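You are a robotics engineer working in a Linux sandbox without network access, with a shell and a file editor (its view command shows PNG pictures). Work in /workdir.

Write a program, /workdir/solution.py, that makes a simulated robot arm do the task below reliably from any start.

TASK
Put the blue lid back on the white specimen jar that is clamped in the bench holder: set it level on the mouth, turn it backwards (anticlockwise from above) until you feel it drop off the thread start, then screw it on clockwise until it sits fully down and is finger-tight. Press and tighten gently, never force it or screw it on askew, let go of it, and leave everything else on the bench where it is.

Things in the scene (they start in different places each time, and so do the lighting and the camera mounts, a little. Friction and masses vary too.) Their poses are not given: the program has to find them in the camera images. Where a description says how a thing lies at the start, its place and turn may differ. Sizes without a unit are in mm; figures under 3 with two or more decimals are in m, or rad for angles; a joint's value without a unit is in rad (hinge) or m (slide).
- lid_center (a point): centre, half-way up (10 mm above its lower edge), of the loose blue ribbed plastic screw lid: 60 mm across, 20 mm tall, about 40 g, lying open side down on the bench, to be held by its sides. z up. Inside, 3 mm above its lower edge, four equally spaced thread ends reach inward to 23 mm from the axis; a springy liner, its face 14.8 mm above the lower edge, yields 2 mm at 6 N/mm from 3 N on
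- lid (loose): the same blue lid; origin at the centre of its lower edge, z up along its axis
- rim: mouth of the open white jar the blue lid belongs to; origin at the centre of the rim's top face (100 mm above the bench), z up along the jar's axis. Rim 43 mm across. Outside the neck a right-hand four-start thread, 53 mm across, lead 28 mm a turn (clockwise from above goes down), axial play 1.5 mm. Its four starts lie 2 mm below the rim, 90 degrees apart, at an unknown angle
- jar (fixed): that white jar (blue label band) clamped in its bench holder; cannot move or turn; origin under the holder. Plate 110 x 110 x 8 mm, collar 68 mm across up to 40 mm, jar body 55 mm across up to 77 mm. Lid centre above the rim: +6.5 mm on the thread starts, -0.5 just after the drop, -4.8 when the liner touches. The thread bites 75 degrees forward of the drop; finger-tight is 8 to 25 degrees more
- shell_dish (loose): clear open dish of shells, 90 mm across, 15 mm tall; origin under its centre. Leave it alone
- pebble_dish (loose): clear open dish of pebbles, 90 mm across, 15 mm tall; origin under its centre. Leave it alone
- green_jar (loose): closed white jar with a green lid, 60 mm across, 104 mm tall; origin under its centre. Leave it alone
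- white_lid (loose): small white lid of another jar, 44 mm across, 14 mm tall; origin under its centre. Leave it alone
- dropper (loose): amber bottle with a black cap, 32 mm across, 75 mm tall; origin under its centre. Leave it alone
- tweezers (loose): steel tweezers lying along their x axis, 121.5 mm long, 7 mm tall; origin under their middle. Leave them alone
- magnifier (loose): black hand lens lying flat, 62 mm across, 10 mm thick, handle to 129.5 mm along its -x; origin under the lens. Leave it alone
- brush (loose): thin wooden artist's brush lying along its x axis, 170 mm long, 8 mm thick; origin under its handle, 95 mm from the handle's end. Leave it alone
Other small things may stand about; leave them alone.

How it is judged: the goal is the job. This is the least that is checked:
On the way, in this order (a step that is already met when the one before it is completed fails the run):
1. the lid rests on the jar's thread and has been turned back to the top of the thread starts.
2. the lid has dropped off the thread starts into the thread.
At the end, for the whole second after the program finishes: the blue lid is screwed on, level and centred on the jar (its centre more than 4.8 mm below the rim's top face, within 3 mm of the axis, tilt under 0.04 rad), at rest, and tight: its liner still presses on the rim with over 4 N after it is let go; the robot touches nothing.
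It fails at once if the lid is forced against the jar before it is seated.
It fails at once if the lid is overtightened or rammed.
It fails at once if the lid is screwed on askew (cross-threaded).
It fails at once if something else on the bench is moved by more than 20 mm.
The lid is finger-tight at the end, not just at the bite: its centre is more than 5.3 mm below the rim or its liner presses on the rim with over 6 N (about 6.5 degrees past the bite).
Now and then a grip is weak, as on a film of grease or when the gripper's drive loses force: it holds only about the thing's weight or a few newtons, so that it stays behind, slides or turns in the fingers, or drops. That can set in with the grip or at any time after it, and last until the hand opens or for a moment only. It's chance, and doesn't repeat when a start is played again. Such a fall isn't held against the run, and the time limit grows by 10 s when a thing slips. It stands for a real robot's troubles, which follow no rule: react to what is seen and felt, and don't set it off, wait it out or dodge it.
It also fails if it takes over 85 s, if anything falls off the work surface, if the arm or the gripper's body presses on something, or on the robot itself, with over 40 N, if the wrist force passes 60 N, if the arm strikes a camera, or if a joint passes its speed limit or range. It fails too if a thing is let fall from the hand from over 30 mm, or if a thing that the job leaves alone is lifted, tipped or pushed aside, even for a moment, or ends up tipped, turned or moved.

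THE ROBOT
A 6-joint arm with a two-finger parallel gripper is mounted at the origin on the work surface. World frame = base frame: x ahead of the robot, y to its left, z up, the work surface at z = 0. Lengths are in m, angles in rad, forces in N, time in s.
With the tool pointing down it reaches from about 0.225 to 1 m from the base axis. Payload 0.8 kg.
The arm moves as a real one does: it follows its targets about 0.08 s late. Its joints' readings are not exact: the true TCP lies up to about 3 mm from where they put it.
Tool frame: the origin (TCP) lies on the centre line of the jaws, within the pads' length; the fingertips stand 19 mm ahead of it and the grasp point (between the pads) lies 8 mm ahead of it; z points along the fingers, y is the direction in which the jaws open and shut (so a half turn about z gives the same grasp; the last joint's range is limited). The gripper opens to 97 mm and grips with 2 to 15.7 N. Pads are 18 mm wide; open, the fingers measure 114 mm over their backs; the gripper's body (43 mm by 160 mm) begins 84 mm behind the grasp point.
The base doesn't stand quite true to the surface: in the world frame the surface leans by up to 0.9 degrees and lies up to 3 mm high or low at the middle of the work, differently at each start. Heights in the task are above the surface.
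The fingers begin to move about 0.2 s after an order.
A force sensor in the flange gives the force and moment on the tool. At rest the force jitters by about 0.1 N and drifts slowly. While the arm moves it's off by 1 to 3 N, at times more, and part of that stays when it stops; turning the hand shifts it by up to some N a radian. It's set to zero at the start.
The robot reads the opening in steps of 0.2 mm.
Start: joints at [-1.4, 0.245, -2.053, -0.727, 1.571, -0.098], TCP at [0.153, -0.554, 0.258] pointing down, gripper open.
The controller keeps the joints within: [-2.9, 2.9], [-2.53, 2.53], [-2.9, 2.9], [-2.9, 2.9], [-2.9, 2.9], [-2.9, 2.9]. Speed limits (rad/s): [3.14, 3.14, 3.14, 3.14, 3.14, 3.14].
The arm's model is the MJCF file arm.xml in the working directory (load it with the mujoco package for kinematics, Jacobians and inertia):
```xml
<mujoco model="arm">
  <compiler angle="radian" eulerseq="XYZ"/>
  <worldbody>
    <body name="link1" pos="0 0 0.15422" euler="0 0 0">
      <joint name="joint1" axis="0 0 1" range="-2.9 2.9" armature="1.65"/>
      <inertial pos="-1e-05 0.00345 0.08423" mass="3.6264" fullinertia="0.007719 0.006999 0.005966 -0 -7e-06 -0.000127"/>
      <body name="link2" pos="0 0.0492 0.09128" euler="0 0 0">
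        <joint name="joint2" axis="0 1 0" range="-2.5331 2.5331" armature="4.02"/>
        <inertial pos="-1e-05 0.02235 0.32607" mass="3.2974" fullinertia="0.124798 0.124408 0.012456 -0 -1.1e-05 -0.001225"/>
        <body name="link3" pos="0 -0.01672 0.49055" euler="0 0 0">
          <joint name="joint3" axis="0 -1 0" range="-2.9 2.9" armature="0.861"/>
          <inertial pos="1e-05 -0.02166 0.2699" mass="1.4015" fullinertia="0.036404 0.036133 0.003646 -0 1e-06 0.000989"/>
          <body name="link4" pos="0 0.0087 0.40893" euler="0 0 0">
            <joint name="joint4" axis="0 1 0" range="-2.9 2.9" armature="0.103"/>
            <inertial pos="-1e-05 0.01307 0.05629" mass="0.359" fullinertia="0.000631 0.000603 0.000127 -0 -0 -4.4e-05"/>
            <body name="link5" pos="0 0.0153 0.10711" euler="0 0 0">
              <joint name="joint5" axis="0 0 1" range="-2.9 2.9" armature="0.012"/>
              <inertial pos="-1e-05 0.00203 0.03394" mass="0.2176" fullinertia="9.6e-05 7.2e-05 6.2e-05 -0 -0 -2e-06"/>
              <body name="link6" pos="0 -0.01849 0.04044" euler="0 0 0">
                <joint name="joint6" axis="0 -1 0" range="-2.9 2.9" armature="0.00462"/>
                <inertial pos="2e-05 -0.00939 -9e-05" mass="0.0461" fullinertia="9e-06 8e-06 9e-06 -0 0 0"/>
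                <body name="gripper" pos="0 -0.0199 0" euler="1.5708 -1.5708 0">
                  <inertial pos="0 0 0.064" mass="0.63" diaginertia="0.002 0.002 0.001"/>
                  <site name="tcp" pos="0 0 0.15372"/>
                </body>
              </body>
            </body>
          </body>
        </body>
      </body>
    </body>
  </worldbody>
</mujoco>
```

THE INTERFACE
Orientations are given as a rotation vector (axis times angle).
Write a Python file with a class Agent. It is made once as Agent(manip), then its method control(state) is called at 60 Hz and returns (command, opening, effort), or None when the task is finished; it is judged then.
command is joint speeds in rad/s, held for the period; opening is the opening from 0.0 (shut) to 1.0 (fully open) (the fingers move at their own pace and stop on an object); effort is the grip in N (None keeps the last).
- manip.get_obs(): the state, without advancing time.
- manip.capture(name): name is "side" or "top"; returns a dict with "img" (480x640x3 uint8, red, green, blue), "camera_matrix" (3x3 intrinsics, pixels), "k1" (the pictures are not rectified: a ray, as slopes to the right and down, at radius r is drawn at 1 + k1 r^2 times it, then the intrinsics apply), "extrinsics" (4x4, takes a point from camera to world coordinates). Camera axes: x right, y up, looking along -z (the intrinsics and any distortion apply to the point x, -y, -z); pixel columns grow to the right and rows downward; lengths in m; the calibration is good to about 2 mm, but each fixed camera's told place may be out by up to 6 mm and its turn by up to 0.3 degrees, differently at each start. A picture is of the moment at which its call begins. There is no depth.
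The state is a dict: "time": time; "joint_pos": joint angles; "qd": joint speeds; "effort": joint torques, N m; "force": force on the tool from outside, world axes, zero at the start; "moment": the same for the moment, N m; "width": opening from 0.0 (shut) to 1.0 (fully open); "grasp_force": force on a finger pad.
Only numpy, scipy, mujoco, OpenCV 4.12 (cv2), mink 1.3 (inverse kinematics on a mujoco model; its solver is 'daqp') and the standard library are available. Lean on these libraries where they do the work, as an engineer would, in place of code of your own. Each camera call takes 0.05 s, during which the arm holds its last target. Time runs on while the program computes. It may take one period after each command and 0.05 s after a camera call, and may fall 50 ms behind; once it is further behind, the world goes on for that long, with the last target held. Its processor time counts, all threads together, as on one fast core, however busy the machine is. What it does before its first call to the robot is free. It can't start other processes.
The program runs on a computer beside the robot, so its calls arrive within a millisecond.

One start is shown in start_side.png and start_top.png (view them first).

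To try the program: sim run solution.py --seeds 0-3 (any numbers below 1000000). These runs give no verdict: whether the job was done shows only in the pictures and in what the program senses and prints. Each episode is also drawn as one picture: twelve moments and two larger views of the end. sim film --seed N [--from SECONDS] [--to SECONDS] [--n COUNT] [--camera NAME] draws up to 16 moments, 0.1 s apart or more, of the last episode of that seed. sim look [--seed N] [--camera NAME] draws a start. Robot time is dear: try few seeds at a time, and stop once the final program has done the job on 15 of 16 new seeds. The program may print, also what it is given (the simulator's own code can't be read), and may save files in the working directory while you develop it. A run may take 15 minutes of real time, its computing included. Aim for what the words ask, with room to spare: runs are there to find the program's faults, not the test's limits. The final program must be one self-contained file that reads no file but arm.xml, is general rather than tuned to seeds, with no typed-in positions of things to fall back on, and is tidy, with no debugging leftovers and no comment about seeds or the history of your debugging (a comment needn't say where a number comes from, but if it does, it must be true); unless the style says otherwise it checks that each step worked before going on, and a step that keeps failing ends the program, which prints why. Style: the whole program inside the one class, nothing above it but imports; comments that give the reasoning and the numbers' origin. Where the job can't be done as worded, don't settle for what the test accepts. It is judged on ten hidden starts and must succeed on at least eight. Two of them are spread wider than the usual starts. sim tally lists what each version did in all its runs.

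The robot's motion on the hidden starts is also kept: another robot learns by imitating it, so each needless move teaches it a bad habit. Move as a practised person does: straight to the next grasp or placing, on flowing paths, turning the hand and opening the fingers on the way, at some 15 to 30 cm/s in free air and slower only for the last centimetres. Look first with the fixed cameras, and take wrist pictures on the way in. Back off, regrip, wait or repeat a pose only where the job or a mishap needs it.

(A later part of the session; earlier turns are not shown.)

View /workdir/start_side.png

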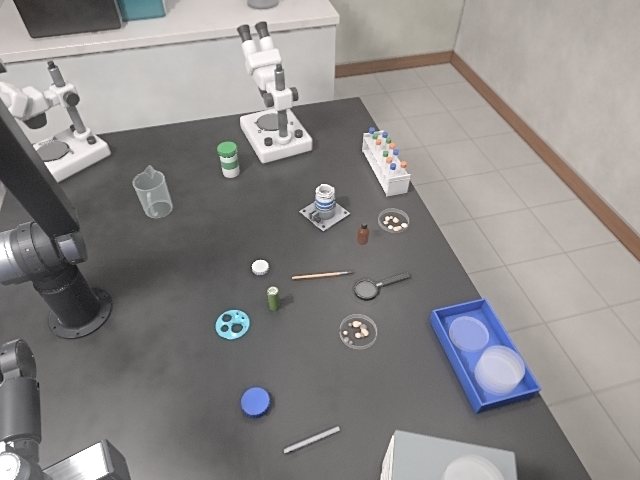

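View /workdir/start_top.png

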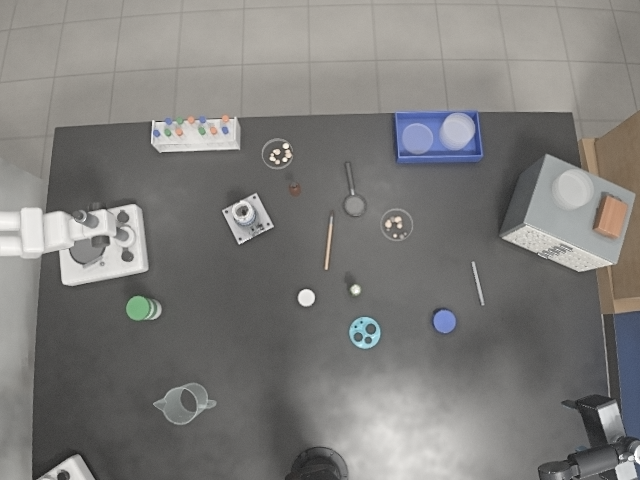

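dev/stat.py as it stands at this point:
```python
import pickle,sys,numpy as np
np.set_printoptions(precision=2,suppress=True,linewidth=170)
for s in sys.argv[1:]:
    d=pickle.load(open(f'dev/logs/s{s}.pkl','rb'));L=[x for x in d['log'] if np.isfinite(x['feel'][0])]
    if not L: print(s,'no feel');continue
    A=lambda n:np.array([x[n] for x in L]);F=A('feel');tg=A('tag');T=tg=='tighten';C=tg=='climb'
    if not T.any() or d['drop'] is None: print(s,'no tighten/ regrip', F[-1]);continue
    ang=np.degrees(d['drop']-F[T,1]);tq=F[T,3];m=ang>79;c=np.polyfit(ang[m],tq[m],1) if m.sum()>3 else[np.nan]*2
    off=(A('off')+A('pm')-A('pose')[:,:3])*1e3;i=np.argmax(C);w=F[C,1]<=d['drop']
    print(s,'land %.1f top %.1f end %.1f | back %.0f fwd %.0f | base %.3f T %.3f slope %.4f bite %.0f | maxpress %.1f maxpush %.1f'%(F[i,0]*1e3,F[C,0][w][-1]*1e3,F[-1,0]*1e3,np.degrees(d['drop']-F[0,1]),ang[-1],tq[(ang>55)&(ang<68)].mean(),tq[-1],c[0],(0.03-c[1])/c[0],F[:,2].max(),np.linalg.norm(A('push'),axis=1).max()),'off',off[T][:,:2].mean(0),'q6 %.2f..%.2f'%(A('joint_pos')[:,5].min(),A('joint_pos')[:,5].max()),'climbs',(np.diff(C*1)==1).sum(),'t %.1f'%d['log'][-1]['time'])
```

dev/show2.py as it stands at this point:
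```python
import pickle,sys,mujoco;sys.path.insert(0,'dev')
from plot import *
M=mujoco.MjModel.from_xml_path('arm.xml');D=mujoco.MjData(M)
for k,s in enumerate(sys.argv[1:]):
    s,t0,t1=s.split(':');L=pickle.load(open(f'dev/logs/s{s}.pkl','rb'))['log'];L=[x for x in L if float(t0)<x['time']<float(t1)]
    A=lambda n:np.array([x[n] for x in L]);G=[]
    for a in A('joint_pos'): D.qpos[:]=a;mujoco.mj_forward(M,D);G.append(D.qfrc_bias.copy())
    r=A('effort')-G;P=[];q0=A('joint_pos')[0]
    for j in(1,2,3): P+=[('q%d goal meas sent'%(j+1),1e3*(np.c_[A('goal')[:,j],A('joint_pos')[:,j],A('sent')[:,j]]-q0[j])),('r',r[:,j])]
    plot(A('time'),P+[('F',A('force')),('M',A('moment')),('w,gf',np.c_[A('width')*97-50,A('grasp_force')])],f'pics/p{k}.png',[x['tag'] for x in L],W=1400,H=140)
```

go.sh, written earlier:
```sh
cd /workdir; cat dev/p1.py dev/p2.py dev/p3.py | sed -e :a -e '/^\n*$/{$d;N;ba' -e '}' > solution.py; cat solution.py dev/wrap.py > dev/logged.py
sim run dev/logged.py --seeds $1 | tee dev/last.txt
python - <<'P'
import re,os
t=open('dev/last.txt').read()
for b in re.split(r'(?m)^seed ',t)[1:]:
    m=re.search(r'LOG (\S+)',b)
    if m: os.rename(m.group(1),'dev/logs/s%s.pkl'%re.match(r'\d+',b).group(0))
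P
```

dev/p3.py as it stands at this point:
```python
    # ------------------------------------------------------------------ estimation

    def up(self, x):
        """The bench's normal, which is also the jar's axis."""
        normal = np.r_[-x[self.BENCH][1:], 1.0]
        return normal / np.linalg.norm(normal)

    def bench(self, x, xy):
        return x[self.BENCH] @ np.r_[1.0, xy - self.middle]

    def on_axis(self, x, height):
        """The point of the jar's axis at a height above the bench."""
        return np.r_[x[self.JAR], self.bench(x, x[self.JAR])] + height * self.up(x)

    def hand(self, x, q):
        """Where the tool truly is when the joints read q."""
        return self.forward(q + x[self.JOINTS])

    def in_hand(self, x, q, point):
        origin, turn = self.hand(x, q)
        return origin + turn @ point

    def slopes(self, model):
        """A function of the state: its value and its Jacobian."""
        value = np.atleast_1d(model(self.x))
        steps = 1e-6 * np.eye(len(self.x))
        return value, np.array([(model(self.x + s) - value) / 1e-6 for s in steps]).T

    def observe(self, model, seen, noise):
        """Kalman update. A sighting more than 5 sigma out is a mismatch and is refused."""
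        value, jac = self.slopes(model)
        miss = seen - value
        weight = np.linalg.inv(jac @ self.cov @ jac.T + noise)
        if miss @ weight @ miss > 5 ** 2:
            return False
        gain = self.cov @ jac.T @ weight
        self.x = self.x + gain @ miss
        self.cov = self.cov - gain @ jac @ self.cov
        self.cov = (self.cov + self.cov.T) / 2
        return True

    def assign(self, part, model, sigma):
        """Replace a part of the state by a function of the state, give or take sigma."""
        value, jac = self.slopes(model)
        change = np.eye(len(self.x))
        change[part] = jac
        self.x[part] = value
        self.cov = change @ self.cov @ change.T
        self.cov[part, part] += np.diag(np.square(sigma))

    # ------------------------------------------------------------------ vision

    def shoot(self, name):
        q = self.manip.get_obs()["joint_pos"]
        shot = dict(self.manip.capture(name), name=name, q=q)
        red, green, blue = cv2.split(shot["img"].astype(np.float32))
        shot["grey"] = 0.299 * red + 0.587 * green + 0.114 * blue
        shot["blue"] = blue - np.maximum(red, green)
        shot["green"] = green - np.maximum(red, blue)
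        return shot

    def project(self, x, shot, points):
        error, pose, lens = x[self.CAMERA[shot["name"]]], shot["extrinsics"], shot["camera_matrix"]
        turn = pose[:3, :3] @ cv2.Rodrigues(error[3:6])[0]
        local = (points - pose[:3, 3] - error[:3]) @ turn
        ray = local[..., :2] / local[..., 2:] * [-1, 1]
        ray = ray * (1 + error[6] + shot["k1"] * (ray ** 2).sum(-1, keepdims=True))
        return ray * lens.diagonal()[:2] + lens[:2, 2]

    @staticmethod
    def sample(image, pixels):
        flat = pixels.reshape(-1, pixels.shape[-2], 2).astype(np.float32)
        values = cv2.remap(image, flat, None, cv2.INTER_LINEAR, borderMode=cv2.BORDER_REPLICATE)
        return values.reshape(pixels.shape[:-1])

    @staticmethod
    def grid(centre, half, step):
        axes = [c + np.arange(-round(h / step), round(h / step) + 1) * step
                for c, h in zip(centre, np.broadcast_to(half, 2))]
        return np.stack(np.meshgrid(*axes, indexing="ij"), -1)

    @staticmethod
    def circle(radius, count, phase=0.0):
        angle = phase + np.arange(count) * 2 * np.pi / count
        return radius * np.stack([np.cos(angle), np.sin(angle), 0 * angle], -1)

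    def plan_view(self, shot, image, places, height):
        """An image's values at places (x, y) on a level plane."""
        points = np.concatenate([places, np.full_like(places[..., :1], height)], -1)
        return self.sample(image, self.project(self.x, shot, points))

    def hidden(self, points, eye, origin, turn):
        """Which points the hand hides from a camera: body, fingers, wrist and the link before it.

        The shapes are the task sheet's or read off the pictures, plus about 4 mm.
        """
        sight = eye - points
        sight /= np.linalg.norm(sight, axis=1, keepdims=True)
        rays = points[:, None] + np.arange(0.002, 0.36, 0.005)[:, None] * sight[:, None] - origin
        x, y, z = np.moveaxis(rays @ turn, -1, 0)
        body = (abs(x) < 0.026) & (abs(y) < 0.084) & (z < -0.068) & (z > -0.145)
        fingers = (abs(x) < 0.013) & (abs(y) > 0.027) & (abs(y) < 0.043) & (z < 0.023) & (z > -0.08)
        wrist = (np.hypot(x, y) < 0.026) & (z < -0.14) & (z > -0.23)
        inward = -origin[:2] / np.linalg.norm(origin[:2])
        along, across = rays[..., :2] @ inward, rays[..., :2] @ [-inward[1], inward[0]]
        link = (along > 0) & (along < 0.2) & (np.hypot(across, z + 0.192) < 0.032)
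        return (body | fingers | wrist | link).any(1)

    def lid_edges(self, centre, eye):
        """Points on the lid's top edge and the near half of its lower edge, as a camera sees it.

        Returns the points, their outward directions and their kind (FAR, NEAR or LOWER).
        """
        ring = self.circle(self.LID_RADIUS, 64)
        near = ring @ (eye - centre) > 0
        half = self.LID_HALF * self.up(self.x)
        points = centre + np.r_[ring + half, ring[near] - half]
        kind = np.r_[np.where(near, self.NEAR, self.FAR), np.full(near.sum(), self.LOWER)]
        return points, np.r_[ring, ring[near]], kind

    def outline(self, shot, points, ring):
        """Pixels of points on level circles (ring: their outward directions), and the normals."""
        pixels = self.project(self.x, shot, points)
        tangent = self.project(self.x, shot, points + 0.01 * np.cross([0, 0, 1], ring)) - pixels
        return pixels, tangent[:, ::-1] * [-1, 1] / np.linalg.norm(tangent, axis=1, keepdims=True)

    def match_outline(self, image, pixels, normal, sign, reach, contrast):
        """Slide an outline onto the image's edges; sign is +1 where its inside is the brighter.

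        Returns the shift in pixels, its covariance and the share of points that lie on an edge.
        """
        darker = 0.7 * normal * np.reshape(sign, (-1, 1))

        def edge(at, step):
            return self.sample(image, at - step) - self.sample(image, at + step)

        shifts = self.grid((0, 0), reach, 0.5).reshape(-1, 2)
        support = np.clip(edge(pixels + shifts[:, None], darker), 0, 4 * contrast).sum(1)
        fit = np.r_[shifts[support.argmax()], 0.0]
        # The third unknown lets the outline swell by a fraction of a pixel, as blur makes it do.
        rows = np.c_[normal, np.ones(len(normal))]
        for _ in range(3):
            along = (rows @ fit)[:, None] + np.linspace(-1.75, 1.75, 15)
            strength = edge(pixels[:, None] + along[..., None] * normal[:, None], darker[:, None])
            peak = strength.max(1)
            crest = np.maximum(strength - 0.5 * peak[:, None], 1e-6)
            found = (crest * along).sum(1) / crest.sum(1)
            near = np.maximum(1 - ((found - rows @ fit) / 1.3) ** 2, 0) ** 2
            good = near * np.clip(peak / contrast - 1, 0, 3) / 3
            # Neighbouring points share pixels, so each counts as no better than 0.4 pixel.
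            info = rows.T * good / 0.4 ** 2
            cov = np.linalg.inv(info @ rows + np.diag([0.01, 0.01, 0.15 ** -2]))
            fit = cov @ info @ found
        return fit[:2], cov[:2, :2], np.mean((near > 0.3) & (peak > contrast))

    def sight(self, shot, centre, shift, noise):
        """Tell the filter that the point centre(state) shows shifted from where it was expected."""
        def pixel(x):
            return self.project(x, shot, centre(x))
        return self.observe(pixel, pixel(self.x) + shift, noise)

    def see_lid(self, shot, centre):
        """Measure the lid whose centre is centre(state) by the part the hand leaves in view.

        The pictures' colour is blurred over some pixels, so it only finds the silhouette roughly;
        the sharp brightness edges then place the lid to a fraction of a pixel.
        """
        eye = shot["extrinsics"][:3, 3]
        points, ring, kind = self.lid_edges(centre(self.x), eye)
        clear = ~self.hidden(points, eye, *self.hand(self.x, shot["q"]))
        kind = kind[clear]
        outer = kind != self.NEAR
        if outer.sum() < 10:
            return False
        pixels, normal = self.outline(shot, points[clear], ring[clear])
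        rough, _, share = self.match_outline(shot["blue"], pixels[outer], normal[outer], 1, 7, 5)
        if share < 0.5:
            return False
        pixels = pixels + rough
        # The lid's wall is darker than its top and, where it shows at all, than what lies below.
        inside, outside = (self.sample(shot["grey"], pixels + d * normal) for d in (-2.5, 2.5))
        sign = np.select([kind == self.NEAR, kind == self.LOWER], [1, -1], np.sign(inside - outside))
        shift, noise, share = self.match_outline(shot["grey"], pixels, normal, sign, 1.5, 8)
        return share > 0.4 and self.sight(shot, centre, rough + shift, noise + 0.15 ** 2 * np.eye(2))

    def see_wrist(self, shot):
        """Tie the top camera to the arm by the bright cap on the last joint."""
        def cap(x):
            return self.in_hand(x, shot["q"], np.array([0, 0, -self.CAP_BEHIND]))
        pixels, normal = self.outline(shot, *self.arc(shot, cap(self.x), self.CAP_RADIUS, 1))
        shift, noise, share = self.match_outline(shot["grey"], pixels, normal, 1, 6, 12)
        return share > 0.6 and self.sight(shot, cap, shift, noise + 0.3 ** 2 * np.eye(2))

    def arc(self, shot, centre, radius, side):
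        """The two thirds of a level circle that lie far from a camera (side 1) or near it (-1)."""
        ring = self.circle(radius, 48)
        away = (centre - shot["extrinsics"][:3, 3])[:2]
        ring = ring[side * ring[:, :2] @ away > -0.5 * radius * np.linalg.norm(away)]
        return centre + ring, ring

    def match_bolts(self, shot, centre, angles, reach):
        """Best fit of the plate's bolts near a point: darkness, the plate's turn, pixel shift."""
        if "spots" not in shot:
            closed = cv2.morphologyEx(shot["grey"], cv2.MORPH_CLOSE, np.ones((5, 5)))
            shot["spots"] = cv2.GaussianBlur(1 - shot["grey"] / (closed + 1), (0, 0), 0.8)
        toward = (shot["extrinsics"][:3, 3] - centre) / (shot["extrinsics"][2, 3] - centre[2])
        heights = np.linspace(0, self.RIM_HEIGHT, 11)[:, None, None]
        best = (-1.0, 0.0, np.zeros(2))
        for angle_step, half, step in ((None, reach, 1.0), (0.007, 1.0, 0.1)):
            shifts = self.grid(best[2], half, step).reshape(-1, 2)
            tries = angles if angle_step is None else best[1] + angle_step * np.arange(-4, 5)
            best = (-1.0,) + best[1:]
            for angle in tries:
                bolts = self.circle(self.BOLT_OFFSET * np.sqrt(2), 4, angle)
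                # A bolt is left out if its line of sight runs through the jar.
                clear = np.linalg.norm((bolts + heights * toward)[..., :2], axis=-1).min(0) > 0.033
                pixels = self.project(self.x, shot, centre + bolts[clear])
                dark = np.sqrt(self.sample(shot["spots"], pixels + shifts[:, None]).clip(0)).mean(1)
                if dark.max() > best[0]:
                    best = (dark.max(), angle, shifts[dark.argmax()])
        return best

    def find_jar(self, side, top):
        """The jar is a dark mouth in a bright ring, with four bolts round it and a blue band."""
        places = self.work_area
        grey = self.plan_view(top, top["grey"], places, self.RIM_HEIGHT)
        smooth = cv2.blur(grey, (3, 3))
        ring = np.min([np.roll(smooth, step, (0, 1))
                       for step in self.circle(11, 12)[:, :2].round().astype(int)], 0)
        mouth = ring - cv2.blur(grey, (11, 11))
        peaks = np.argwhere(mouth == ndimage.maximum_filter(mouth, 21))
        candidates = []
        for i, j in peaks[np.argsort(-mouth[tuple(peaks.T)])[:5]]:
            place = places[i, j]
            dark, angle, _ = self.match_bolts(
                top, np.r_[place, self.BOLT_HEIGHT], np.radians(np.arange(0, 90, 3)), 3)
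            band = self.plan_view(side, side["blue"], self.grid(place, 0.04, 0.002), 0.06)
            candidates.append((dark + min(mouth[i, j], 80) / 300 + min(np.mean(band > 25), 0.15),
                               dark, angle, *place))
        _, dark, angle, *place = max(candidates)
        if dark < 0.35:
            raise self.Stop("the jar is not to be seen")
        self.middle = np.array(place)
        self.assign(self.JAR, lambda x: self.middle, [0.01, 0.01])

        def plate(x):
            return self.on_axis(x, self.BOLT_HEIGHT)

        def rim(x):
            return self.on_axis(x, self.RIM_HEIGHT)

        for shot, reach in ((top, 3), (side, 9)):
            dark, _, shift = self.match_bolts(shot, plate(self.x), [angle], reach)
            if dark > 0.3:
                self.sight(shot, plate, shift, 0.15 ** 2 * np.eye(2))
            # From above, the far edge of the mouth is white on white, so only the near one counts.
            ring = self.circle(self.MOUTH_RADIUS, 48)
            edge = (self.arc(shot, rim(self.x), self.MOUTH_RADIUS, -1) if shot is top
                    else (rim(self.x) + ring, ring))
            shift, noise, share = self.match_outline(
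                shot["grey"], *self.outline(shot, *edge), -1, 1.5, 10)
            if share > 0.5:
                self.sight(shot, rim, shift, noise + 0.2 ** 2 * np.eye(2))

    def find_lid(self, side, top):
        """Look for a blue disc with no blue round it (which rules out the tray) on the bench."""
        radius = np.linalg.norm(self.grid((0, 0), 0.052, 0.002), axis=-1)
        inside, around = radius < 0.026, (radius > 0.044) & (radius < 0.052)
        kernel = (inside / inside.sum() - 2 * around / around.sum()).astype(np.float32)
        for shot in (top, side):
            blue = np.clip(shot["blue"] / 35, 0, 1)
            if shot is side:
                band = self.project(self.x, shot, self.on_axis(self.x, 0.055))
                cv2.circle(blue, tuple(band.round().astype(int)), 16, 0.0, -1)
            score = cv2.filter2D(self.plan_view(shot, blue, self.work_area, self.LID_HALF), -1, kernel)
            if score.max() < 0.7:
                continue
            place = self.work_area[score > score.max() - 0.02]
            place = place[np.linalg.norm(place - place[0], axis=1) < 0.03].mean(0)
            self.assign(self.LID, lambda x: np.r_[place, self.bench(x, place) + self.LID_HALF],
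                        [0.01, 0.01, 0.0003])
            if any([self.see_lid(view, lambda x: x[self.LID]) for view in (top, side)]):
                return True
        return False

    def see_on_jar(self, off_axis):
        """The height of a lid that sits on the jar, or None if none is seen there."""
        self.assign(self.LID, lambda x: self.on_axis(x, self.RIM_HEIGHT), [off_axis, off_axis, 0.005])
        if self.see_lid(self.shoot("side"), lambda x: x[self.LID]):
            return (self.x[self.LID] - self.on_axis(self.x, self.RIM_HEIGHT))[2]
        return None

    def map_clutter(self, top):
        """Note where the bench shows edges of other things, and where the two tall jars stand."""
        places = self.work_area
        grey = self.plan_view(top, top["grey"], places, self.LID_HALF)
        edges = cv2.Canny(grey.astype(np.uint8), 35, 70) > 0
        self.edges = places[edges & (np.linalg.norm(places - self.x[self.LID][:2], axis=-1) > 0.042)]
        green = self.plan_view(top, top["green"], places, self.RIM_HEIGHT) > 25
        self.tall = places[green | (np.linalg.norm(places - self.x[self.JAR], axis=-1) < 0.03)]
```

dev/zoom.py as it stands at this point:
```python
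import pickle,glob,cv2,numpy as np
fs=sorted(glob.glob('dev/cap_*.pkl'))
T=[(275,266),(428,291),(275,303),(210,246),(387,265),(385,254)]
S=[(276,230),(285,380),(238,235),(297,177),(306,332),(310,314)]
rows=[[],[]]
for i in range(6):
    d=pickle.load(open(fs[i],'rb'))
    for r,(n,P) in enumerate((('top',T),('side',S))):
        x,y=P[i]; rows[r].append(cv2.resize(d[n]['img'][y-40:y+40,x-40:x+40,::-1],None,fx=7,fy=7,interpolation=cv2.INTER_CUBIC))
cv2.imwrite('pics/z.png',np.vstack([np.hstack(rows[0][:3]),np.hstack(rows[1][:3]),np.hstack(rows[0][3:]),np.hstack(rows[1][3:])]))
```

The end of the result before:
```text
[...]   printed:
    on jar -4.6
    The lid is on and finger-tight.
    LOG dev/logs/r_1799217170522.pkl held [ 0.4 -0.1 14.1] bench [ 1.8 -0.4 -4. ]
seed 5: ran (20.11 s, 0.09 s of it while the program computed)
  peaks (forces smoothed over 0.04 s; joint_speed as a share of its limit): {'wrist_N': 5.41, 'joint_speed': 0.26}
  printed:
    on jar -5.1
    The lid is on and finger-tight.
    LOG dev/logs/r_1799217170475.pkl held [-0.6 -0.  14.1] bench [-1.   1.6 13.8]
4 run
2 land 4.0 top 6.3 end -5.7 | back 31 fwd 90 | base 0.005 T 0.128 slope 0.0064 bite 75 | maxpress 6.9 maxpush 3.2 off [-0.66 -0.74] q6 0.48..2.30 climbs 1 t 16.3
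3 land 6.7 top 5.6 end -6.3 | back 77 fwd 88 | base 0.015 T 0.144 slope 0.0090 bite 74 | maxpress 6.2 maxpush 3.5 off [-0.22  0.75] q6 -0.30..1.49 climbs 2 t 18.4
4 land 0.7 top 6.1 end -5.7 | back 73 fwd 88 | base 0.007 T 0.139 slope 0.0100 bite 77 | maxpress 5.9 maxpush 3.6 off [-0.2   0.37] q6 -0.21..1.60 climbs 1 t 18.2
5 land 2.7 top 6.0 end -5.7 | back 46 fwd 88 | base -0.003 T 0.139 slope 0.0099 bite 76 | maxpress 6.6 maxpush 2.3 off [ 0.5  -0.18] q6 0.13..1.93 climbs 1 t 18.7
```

```bash
cd /workdir; cp $(ls -t pics/film_*_4.png | head -1) pics/f.png; bash dev/go.sh 6-11 | grep -v drawn; python dev/stat.py 6 7 8 9 10 11
```

View /workdir/pics/f.png

```text
seed 6: ran (20.85 s, 0.08 s of it while the program computed)
  peaks (forces smoothed over 0.04 s; joint_speed as a share of its limit): {'wrist_N': 5.8, 'joint_speed': 0.43}
  printed:
    on jar -5.1
    The lid is on and finger-tight.
    LOG dev/logs/r_1799217228354.pkl held [-0.9 -0.  13.9] bench [ 1.4 -0.5  6.8]
seed 7: ran (21.39 s, 0.06 s of it while the program computed)
  peaks (forces smoothed over 0.04 s; joint_speed as a share of its limit): {'wrist_N': 5.7, 'joint_speed': 0.25}
  printed:
    on jar -5.4
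    The lid is on and finger-tight.
    LOG dev/logs/r_1799217230409.pkl held [-1. -0. 13.] bench [-0.4  2.6 10.5]
seed 8: ran (5.67 s, 0.08 s of it while the program computed)
  peaks (forces smoothed over 0.04 s; joint_speed as a share of its limit): {'wrist_N': 18.46, 'joint_speed': 0.28}
  printed:
    ABORT pick/grip [-12.70447648   8.56491972  25.15001989] [1.20144201 3.00350516 0.02645989]
    LOG dev/logs/r_1799217201365.pkl held [0. 0. 0.] bench [-2.4 -2.5  8.1]
seed 9: ran (20.26 s, 0.09 s of it while the program computed)
  peaks (forces smoothed over 0.04 s; joint_speed as a share of its limit): {'wrist_N': 5.98, 'joint_speed': 0.3}
  printed:
    on jar -3.6
    The lid is on and finger-tight.
    LOG dev/logs/r_1799217228860.pkl held [ 0.4  0.1 15.8] bench [ 0.4 -3.7 -4.8]
seed 10: ran (18.94 s, 0.07 s of it while the program computed)
  peaks (forces smoothed over 0.04 s; joint_speed as a share of its limit): {'wrist_N': 3.88, 'joint_speed': 0.3}
  printed:
    on jar -4.8
    The lid is on and finger-tight.
    LOG dev/logs/r_1799217240350.pkl held [-0.4 -0.1 12.8] bench [2.  2.9 5.4]
seed 11: ran (20.88 s, 0.08 s of it while the program computed)
  peaks (forces smoothed over 0.04 s; joint_speed as a share of its limit): {'wrist_N': 5.63, 'joint_speed': 0.36}
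  printed:
    on jar -5.7
    The lid is on and finger-tight.
    LOG dev/logs/r_1799217272983.pkl held [-1.5 -0.  10.8] bench [ 0.   7.7 -0.1]
6 run
6 land 4.2 top 5.3 end -6.5 | back 110 fwd 91 | base 0.006 T 0.118 slope 0.0082 bite 79 | maxpress 6.4 maxpush 2.8 off [0.19 1.07] q6 -0.90..1.29 climbs 2 t 19.4
7 land 0.0 top 6.2 end -5.5 | back 83 fwd 86 | base 0.016 T 0.157 slope 0.0088 bite 73 | maxpress 6.4 maxpush 3.5 off [-0.57  0.14] q6 -0.49..1.28 climbs 1 t 19.9
8 no feel
9 land 7.4 top 8.2 end -3.5 | back 107 fwd 88 | base 0.014 T 0.145 slope 0.0074 bite 73 | maxpress 6.3 maxpush 4.2 off [ 0.01 -0.26] q6 -0.82..1.30 climbs 2 t 18.8
10 land 0.7 top 3.9 end -8.0 | back 62 fwd 88 | base 0.015 T 0.143 slope 0.0070 bite 72 | maxpress 3.7 maxpush 3.2 off [ 0.39 -0.35] q6 -0.04..1.75 climbs 1 t 17.5
11 land 4.8 top 3.4 end -8.1 | back 103 fwd 87 | base 0.020 T 0.146 slope 0.0087 bite 74 | maxpress 5.8 maxpush 3.2 off [0.1  2.17] q6 -0.78..1.28 climbs 3 t 19.4
```

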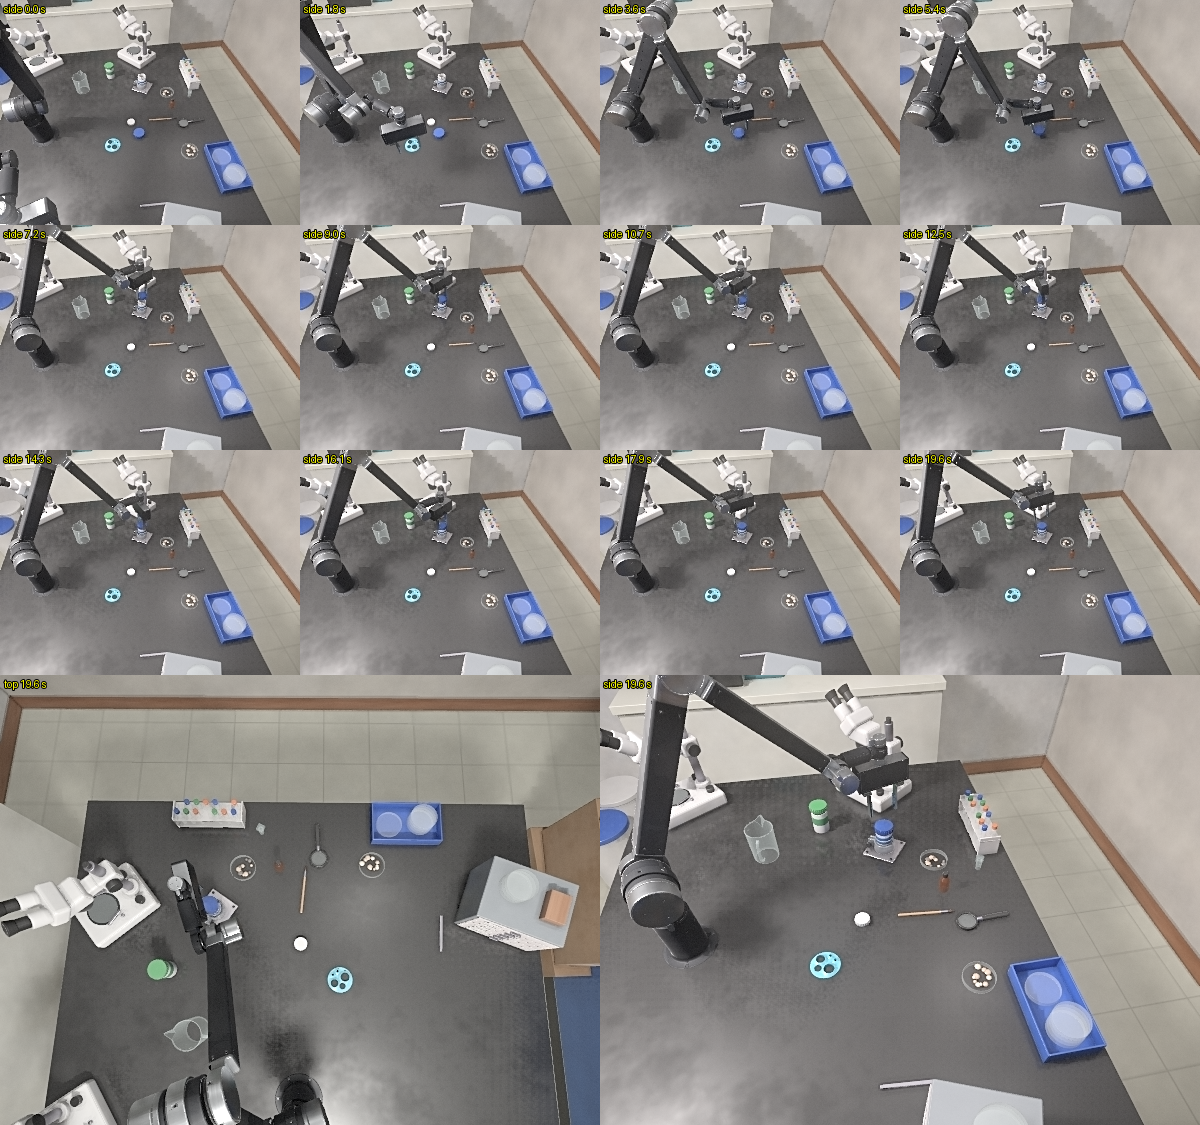

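```bash
cd /workdir; python dev/show2.py 8:3:4.6 4:3.5:7.5; python - <<'E'
import pickle,numpy as np
np.set_printoptions(precision=1,suppress=True,linewidth=150)
d=pickle.load(open('dev/logs/s8.pkl','rb'));print(d['x'][25:28]*1e3)
for x in d['log'][-45::2]:print(round(x['time'],2),x['tag'],x['pose'][:3]*1e3,x['pm']*1e3,x['force'],round(x['width']*97))
E
```

View /workdir/pics/p0.png

```text
[ 485.6 -168.9    4.6]
3.53 pick/grip/lower [ 484.7 -174.    53.2] [ 484.6 -174.8   56.2] [-2.8  4.   0.1] 76
3.57 pick/grip/lower [ 484.8 -173.7   51.4] [ 484.9 -174.7   55.7] [-2.8  3.8  0.6] 76
3.6 pick/grip/lower [ 484.9 -173.3   49.4] [ 485.1 -174.6   54.9] [-2.5  3.7  1. ] 76
3.63 pick/grip/lower [ 484.9 -172.9   47.2] [ 485.3 -174.5   53.5] [-3.2  3.9  1.2] 76
3.67 pick/grip/lower [ 485.  -172.5   44.9] [ 485.4 -174.2   51.7] [-2.3  3.7  1. ] 76
3.7 pick/grip/lower [ 485.1 -172.    42.6] [ 485.5 -173.8   49.7] [-2.3  3.3  0.9] 76
3.73 pick/grip/lower [ 485.1 -171.6   40.3] [ 485.5 -173.4   47.4] [-2.4  3.4  1.2] 76
3.77 pick/grip/lower [ 485.2 -171.1   38. ] [ 485.3 -172.8   45. ] [-3.   3.   0.5] 76
3.8 pick/grip/lower [ 485.3 -170.7   35.7] [ 485.2 -172.3   42.6] [-2.2  3.7  0.4] 76
3.83 pick/grip/lower [ 485.3 -170.3   33.4] [ 485.2 -171.9   40.3] [-1.7  3.4  0.5] 76
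3.87 pick/grip/lower [ 485.4 -169.8   31.2] [ 485.3 -171.4   38. ] [-1.6  3.1  0.4] 76
3.9 pick/grip/lower [ 485.5 -169.4   29. ] [ 485.3 -171.    35.7] [-2.1  3.4  0.2] 76
3.93 pick/grip/lower [ 485.5 -169.1   27.1] [ 485.4 -170.6   33.4] [-2.   3.4 -0.1] 76
3.97 pick/grip/lower [ 485.5 -168.8   25.4] [ 485.7 -170.2   31.3] [-2.7  4.2 -0.2] 76
4.0 pick/grip/lower [ 485.6 -168.6   24. ] [ 485.9 -169.9   29.2] [-2.9  3.5  0.3] 76
4.03 pick/grip/lower [ 485.6 -168.5   22.8] [ 485.9 -169.6   27.3] [-3.1  4.2  0.7] 76
4.07 pick/grip/lower [ 485.6 -168.4   21.9] [ 485.9 -169.3   25.5] [-3.1  4.3  0.2] 76
4.1 pick/grip/lower [ 485.6 -168.4   21.1] [ 485.8 -169.1   24.1] [-3.1  3.9 -0.3] 76
4.13 pick/grip/lower [ 485.6 -168.4   20.4] [ 485.8 -168.9   22.9] [-3.   3.8 -0.1] 76
4.17 pick/grip/lower [ 485.6 -168.4   19.9] [ 485.7 -168.8   22. ] [-2.9  3.4 -0. ] 76
4.2 pick/grip/lower [ 485.6 -168.4   19.4] [ 485.7 -168.8   21.2] [-3.3  3.7  0.1] 76
4.23 pick/grip/lower [ 485.6 -168.4   19. ] [ 485.7 -168.7   20.6] [-3.3  3.9  0.2] 76
4.27 pick/grip [ 485.6 -168.4   23.5] [ 485.7 -168.8   20.4] [-12.7   8.6  25.2] 76
```

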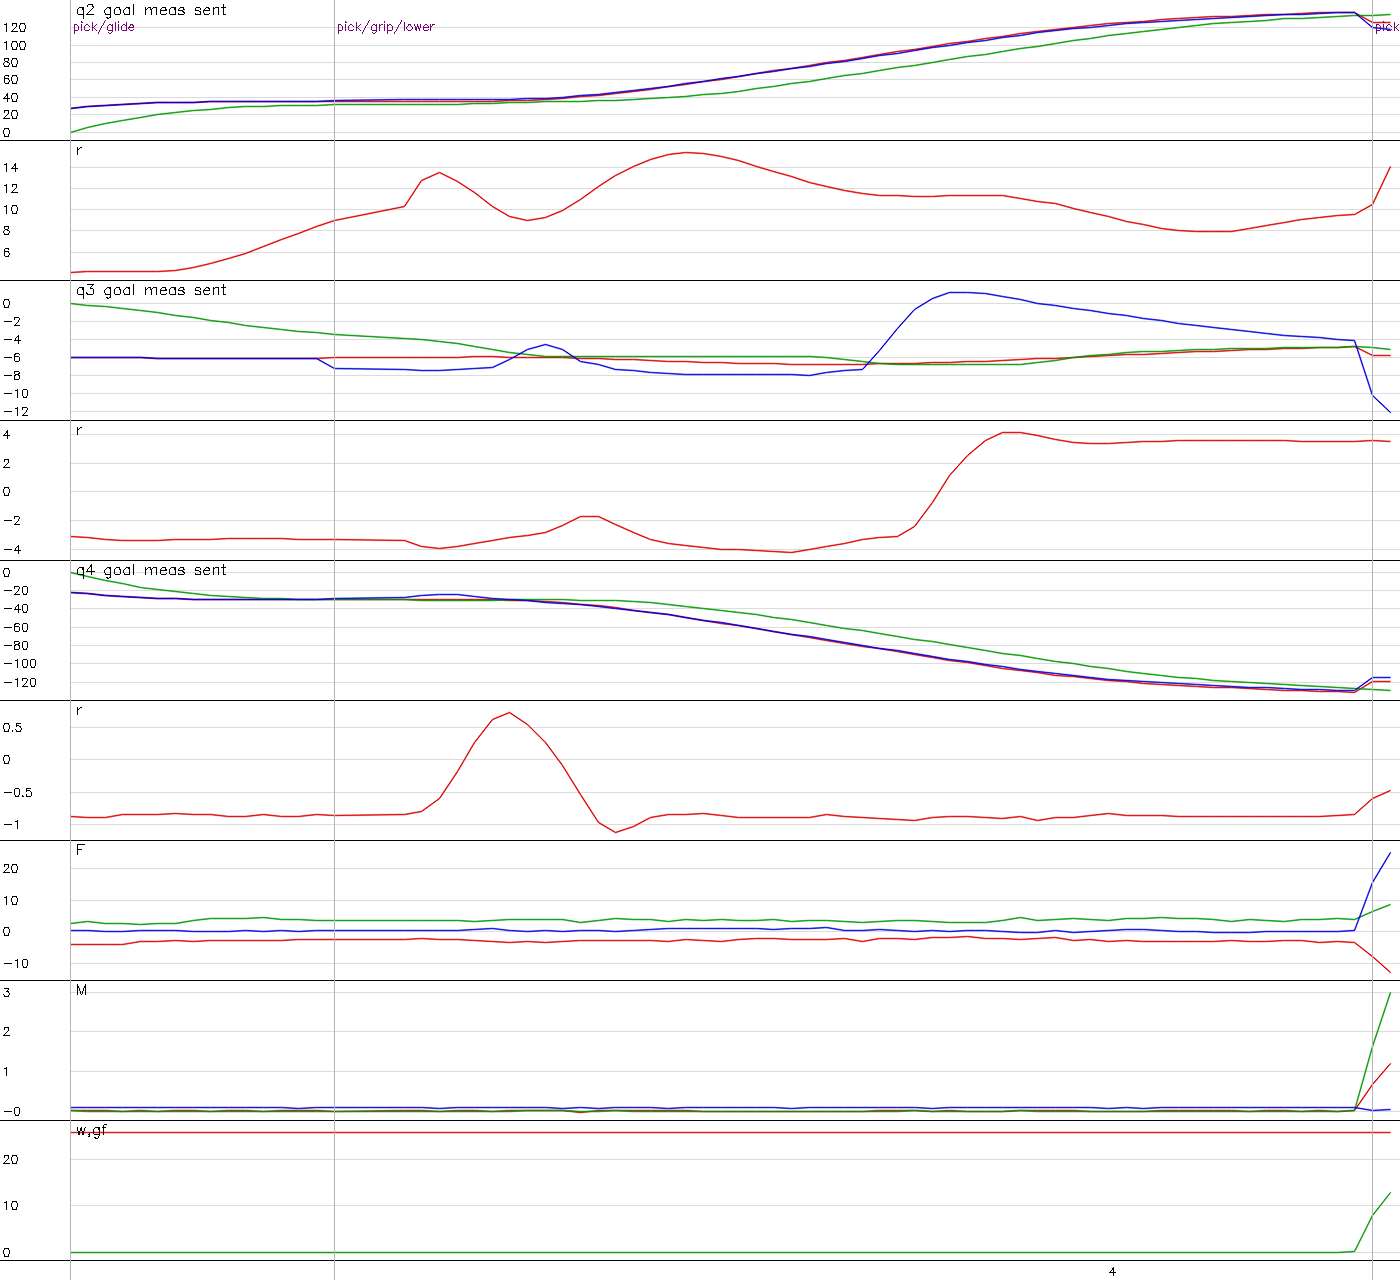

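```bash
cd /workdir; python - <<'E'
p=open('dev/p3.py').read()
p=p.replace('''    def arc(self''','''    def see_body(self, shot):
        """Tie the side camera to the arm by the outline of the gripper body's black walls."""
        def middle(x):
            return self.in_hand(x, shot["q"], np.array([0, 0, -np.mean(self.BODY_BEHIND)]))
        origin, turn = self.hand(self.x, shot["q"])
        eye = turn.T @ (shot["extrinsics"][:3, 3] - origin)
        # Seen from the camera, the walls run from one corner over the nearest corner to a third.
        corners = np.sign(eye[:2]) * self.BODY_HALF * [[-1, 1], [1, 1], [1, -1]]
        if abs(eye[1]) < self.BODY_HALF[1]:
            corners = corners[1:]
        low, high = (np.c_[corners, np.full(len(corners), -z)] for z in self.BODY_BEHIND)
        ends = self.project(self.x, shot, origin + np.r_[low, high[::-1]] @ turn.T)
        pixels, normals = [], []
        for a, b in zip(ends, np.roll(ends, -1, 0)):
            length = np.linalg.norm(b - a)
            pixels += [a + (b - a) * s / length for s in np.arange(2, length - 1, 2)]
            normals += [(b - a)[::-1] * [1, -1] / length] * (len(pixels) - len(normals))
        outward = np.sign(cv2.contourArea(ends.astype(np.float32), oriented=True))
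        # On the square root, black against the dark bench counts nearly as much as against white.
        shift, noise, share = self.match_outline(
            16 * np.sqrt(shot["grey"]), np.array(pixels), outward * np.array(normals), -1, 8, 10)
        return share > 0.45 and self.sight(shot, middle, shift, noise + 0.35 ** 2 * np.eye(2))

    def arc(self''')
open('dev/p3.py','w').write(p)
p=open('dev/p1.py').read()
p=p.replace("    FAR, NEAR","    BODY_HALF = np.array([0.0215, 0.080])       # the gripper's body (task sheet)\n    BODY_BEHIND = (0.076, 0.138)                # its lower (task sheet) and upper face\n    FAR, NEAR")
open('dev/p1.py','w').write(p)
E
cat > dev/replay.py <<'E'
import pickle,sys,glob
exec(open('dev/p1.py').read()+open('dev/p2.py').read()+open('dev/p3.py').read())
np.set_printoptions(precision=1,suppress=True,linewidth=190)
class Fake:
    def capture(s,n):return s.cur
    def get_obs(s):return {'joint_pos':s.cur['q']}
tiles=[]
class A(Agent):
    draw=False
    def sight(s,shot,c,shift,noise):
        v,J=s.slopes(lambda x:s.project(x,shot,c(x)));S=J@s.cov@J.T+noise;m=shift@np.linalg.solve(S,shift);s.nll+=min(m,16)/2
        ok=super().sight(shot,c,shift,noise);s.inn.append((shot['name'][0]+c.__name__[:4],shift,round(m,1),s.share));return ok
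    def match_outline(s,im,px,*a):
        r=super().match_outline(im,px,*a);s.share=round(r[2],2)
        if s.draw:
            px=px+r[0];u=((px.max(0)+px.min(0))/2).round();im=cv2.resize(cv2.getRectSubPix(s.manip.cur['img'][...,::-1].copy(),(111,81),tuple(map(float,u))),None,fx=4,fy=4,interpolation=cv2.INTER_CUBIC)
            for v in(px-u+[55.5,40.5])*4-.5:cv2.circle(im,tuple(v.round().astype(int)),1,(0,0,255),-1)
            tiles.append(im)
        return r
    def sh(s,d):s.manip.cur=d;return s.shoot(d['name'])
LOGS={}
def replay(seed,body=True,toplid=False,draw=False,**kw):
    if seed not in LOGS:LOGS[seed]=pickle.load(open(f'dev/logs/s{seed}.pkl','rb'))
    d=LOGS[seed];a=A(Fake());a.__dict__.update(kw);a.nll=0;a.inn=[];a.share=0;sh=d['shots'];L=d['log']
    S,T=a.sh(sh[0]),a.sh(sh[1]);a.find_jar(S,T);a.find_lid(S,T)
    for s in sh:
        if s['tag'].startswith('pick') and s['name']=='top':a.see_wrist(a.sh(s))
        if s['tag'].startswith('pick') and s['name']=='side':a.draw=draw;a.see_body(a.sh(s));a.draw=False
    q=[x for x in L if x['tag'].startswith('carry')][0]['joint_pos']
    def held(x):o,R=a.hand(x,q);return R.T@(x[a.LID]-o)*[1,0,1]
    a.assign(a.HELD,held,[.0005,.0003,.0005]);h0=a.x[a.HELD].copy()
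    H=[s for s in sh if s['tag'].startswith('carry')];T=a.sh(H[1]);a.see_wrist(T);S=a.sh(H[0])
    if body:a.draw=draw;a.see_body(S);a.draw=False
    a.see_lid(S,lambda x:a.in_hand(x,S['q'],x[a.HELD]))
    if toplid:a.see_lid(T,lambda x:a.in_hand(x,T['q'],x[a.HELD]))
    rel=lambda q:(a.in_hand(a.x,q,a.x[a.HELD])-a.on_axis(a.x,.1))*1e3
    C=[x for x in L if x['tag']=='climb' and x['feel'][2]>1.2];top=rel(C[-1]['joint_pos'])[2]
    lat=np.mean([rel(x['joint_pos'])[:2] for x in L if x['tag']=='tighten'],0)
    dh=(a.x[a.HELD]-h0)*1e3;x,c=a.x.copy(),a.cov.copy()
    a.manip.cur=[s for s in sh if s['tag'].startswith('finish')][0];fin=a.see_on_jar(.0007)
    return a,np.r_[lat,top-6.5,(fin or np.nan)*1e3+6,dh[[0,2]]]
if __name__=='__main__':
    seeds=sys.argv[1:]
    for kw in(dict(body=False),dict(body=True,draw=True),dict(toplid=True)):
        print(kw);R=[]
        for s in seeds:
            a,r=replay(s,**kw);R.append(r)
            if 'draw' in kw or 'toplid' in kw:print(s,r,*[f'{n}{v}{sh}' for n,v,m,sh in a.inn[6:]])
        print('mean',np.nanmean(R,0),'sd',np.nanstd(R,0))
    tiles+=[tiles[0]*0]*(-len(tiles)%4);cv2.imwrite('pics/z.png',np.vstack([np.hstack(tiles[i:i+4]) for i in range(0,min(20,len(tiles)),4)]))
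E
python dev/replay.py 2 3 4 5 6 7 9 10 11
```

View /workdir/pics/z.png

```text
{'body': False}
Traceback (most recent call last):
  File "/workdir/dev/replay.py", line 47, in <module>
    a,r=replay(s,**kw);R.append(r)
        ~~~~~~^^^^^^^^
  File "/workdir/dev/replay.py", line 32, in replay
    H=[s for s in sh if s['tag'].startswith('carry')];T=a.sh(H[1]);a.see_wrist(T);S=a.sh(H[0])
                                                             ~^^^
IndexError: list index out of range
```

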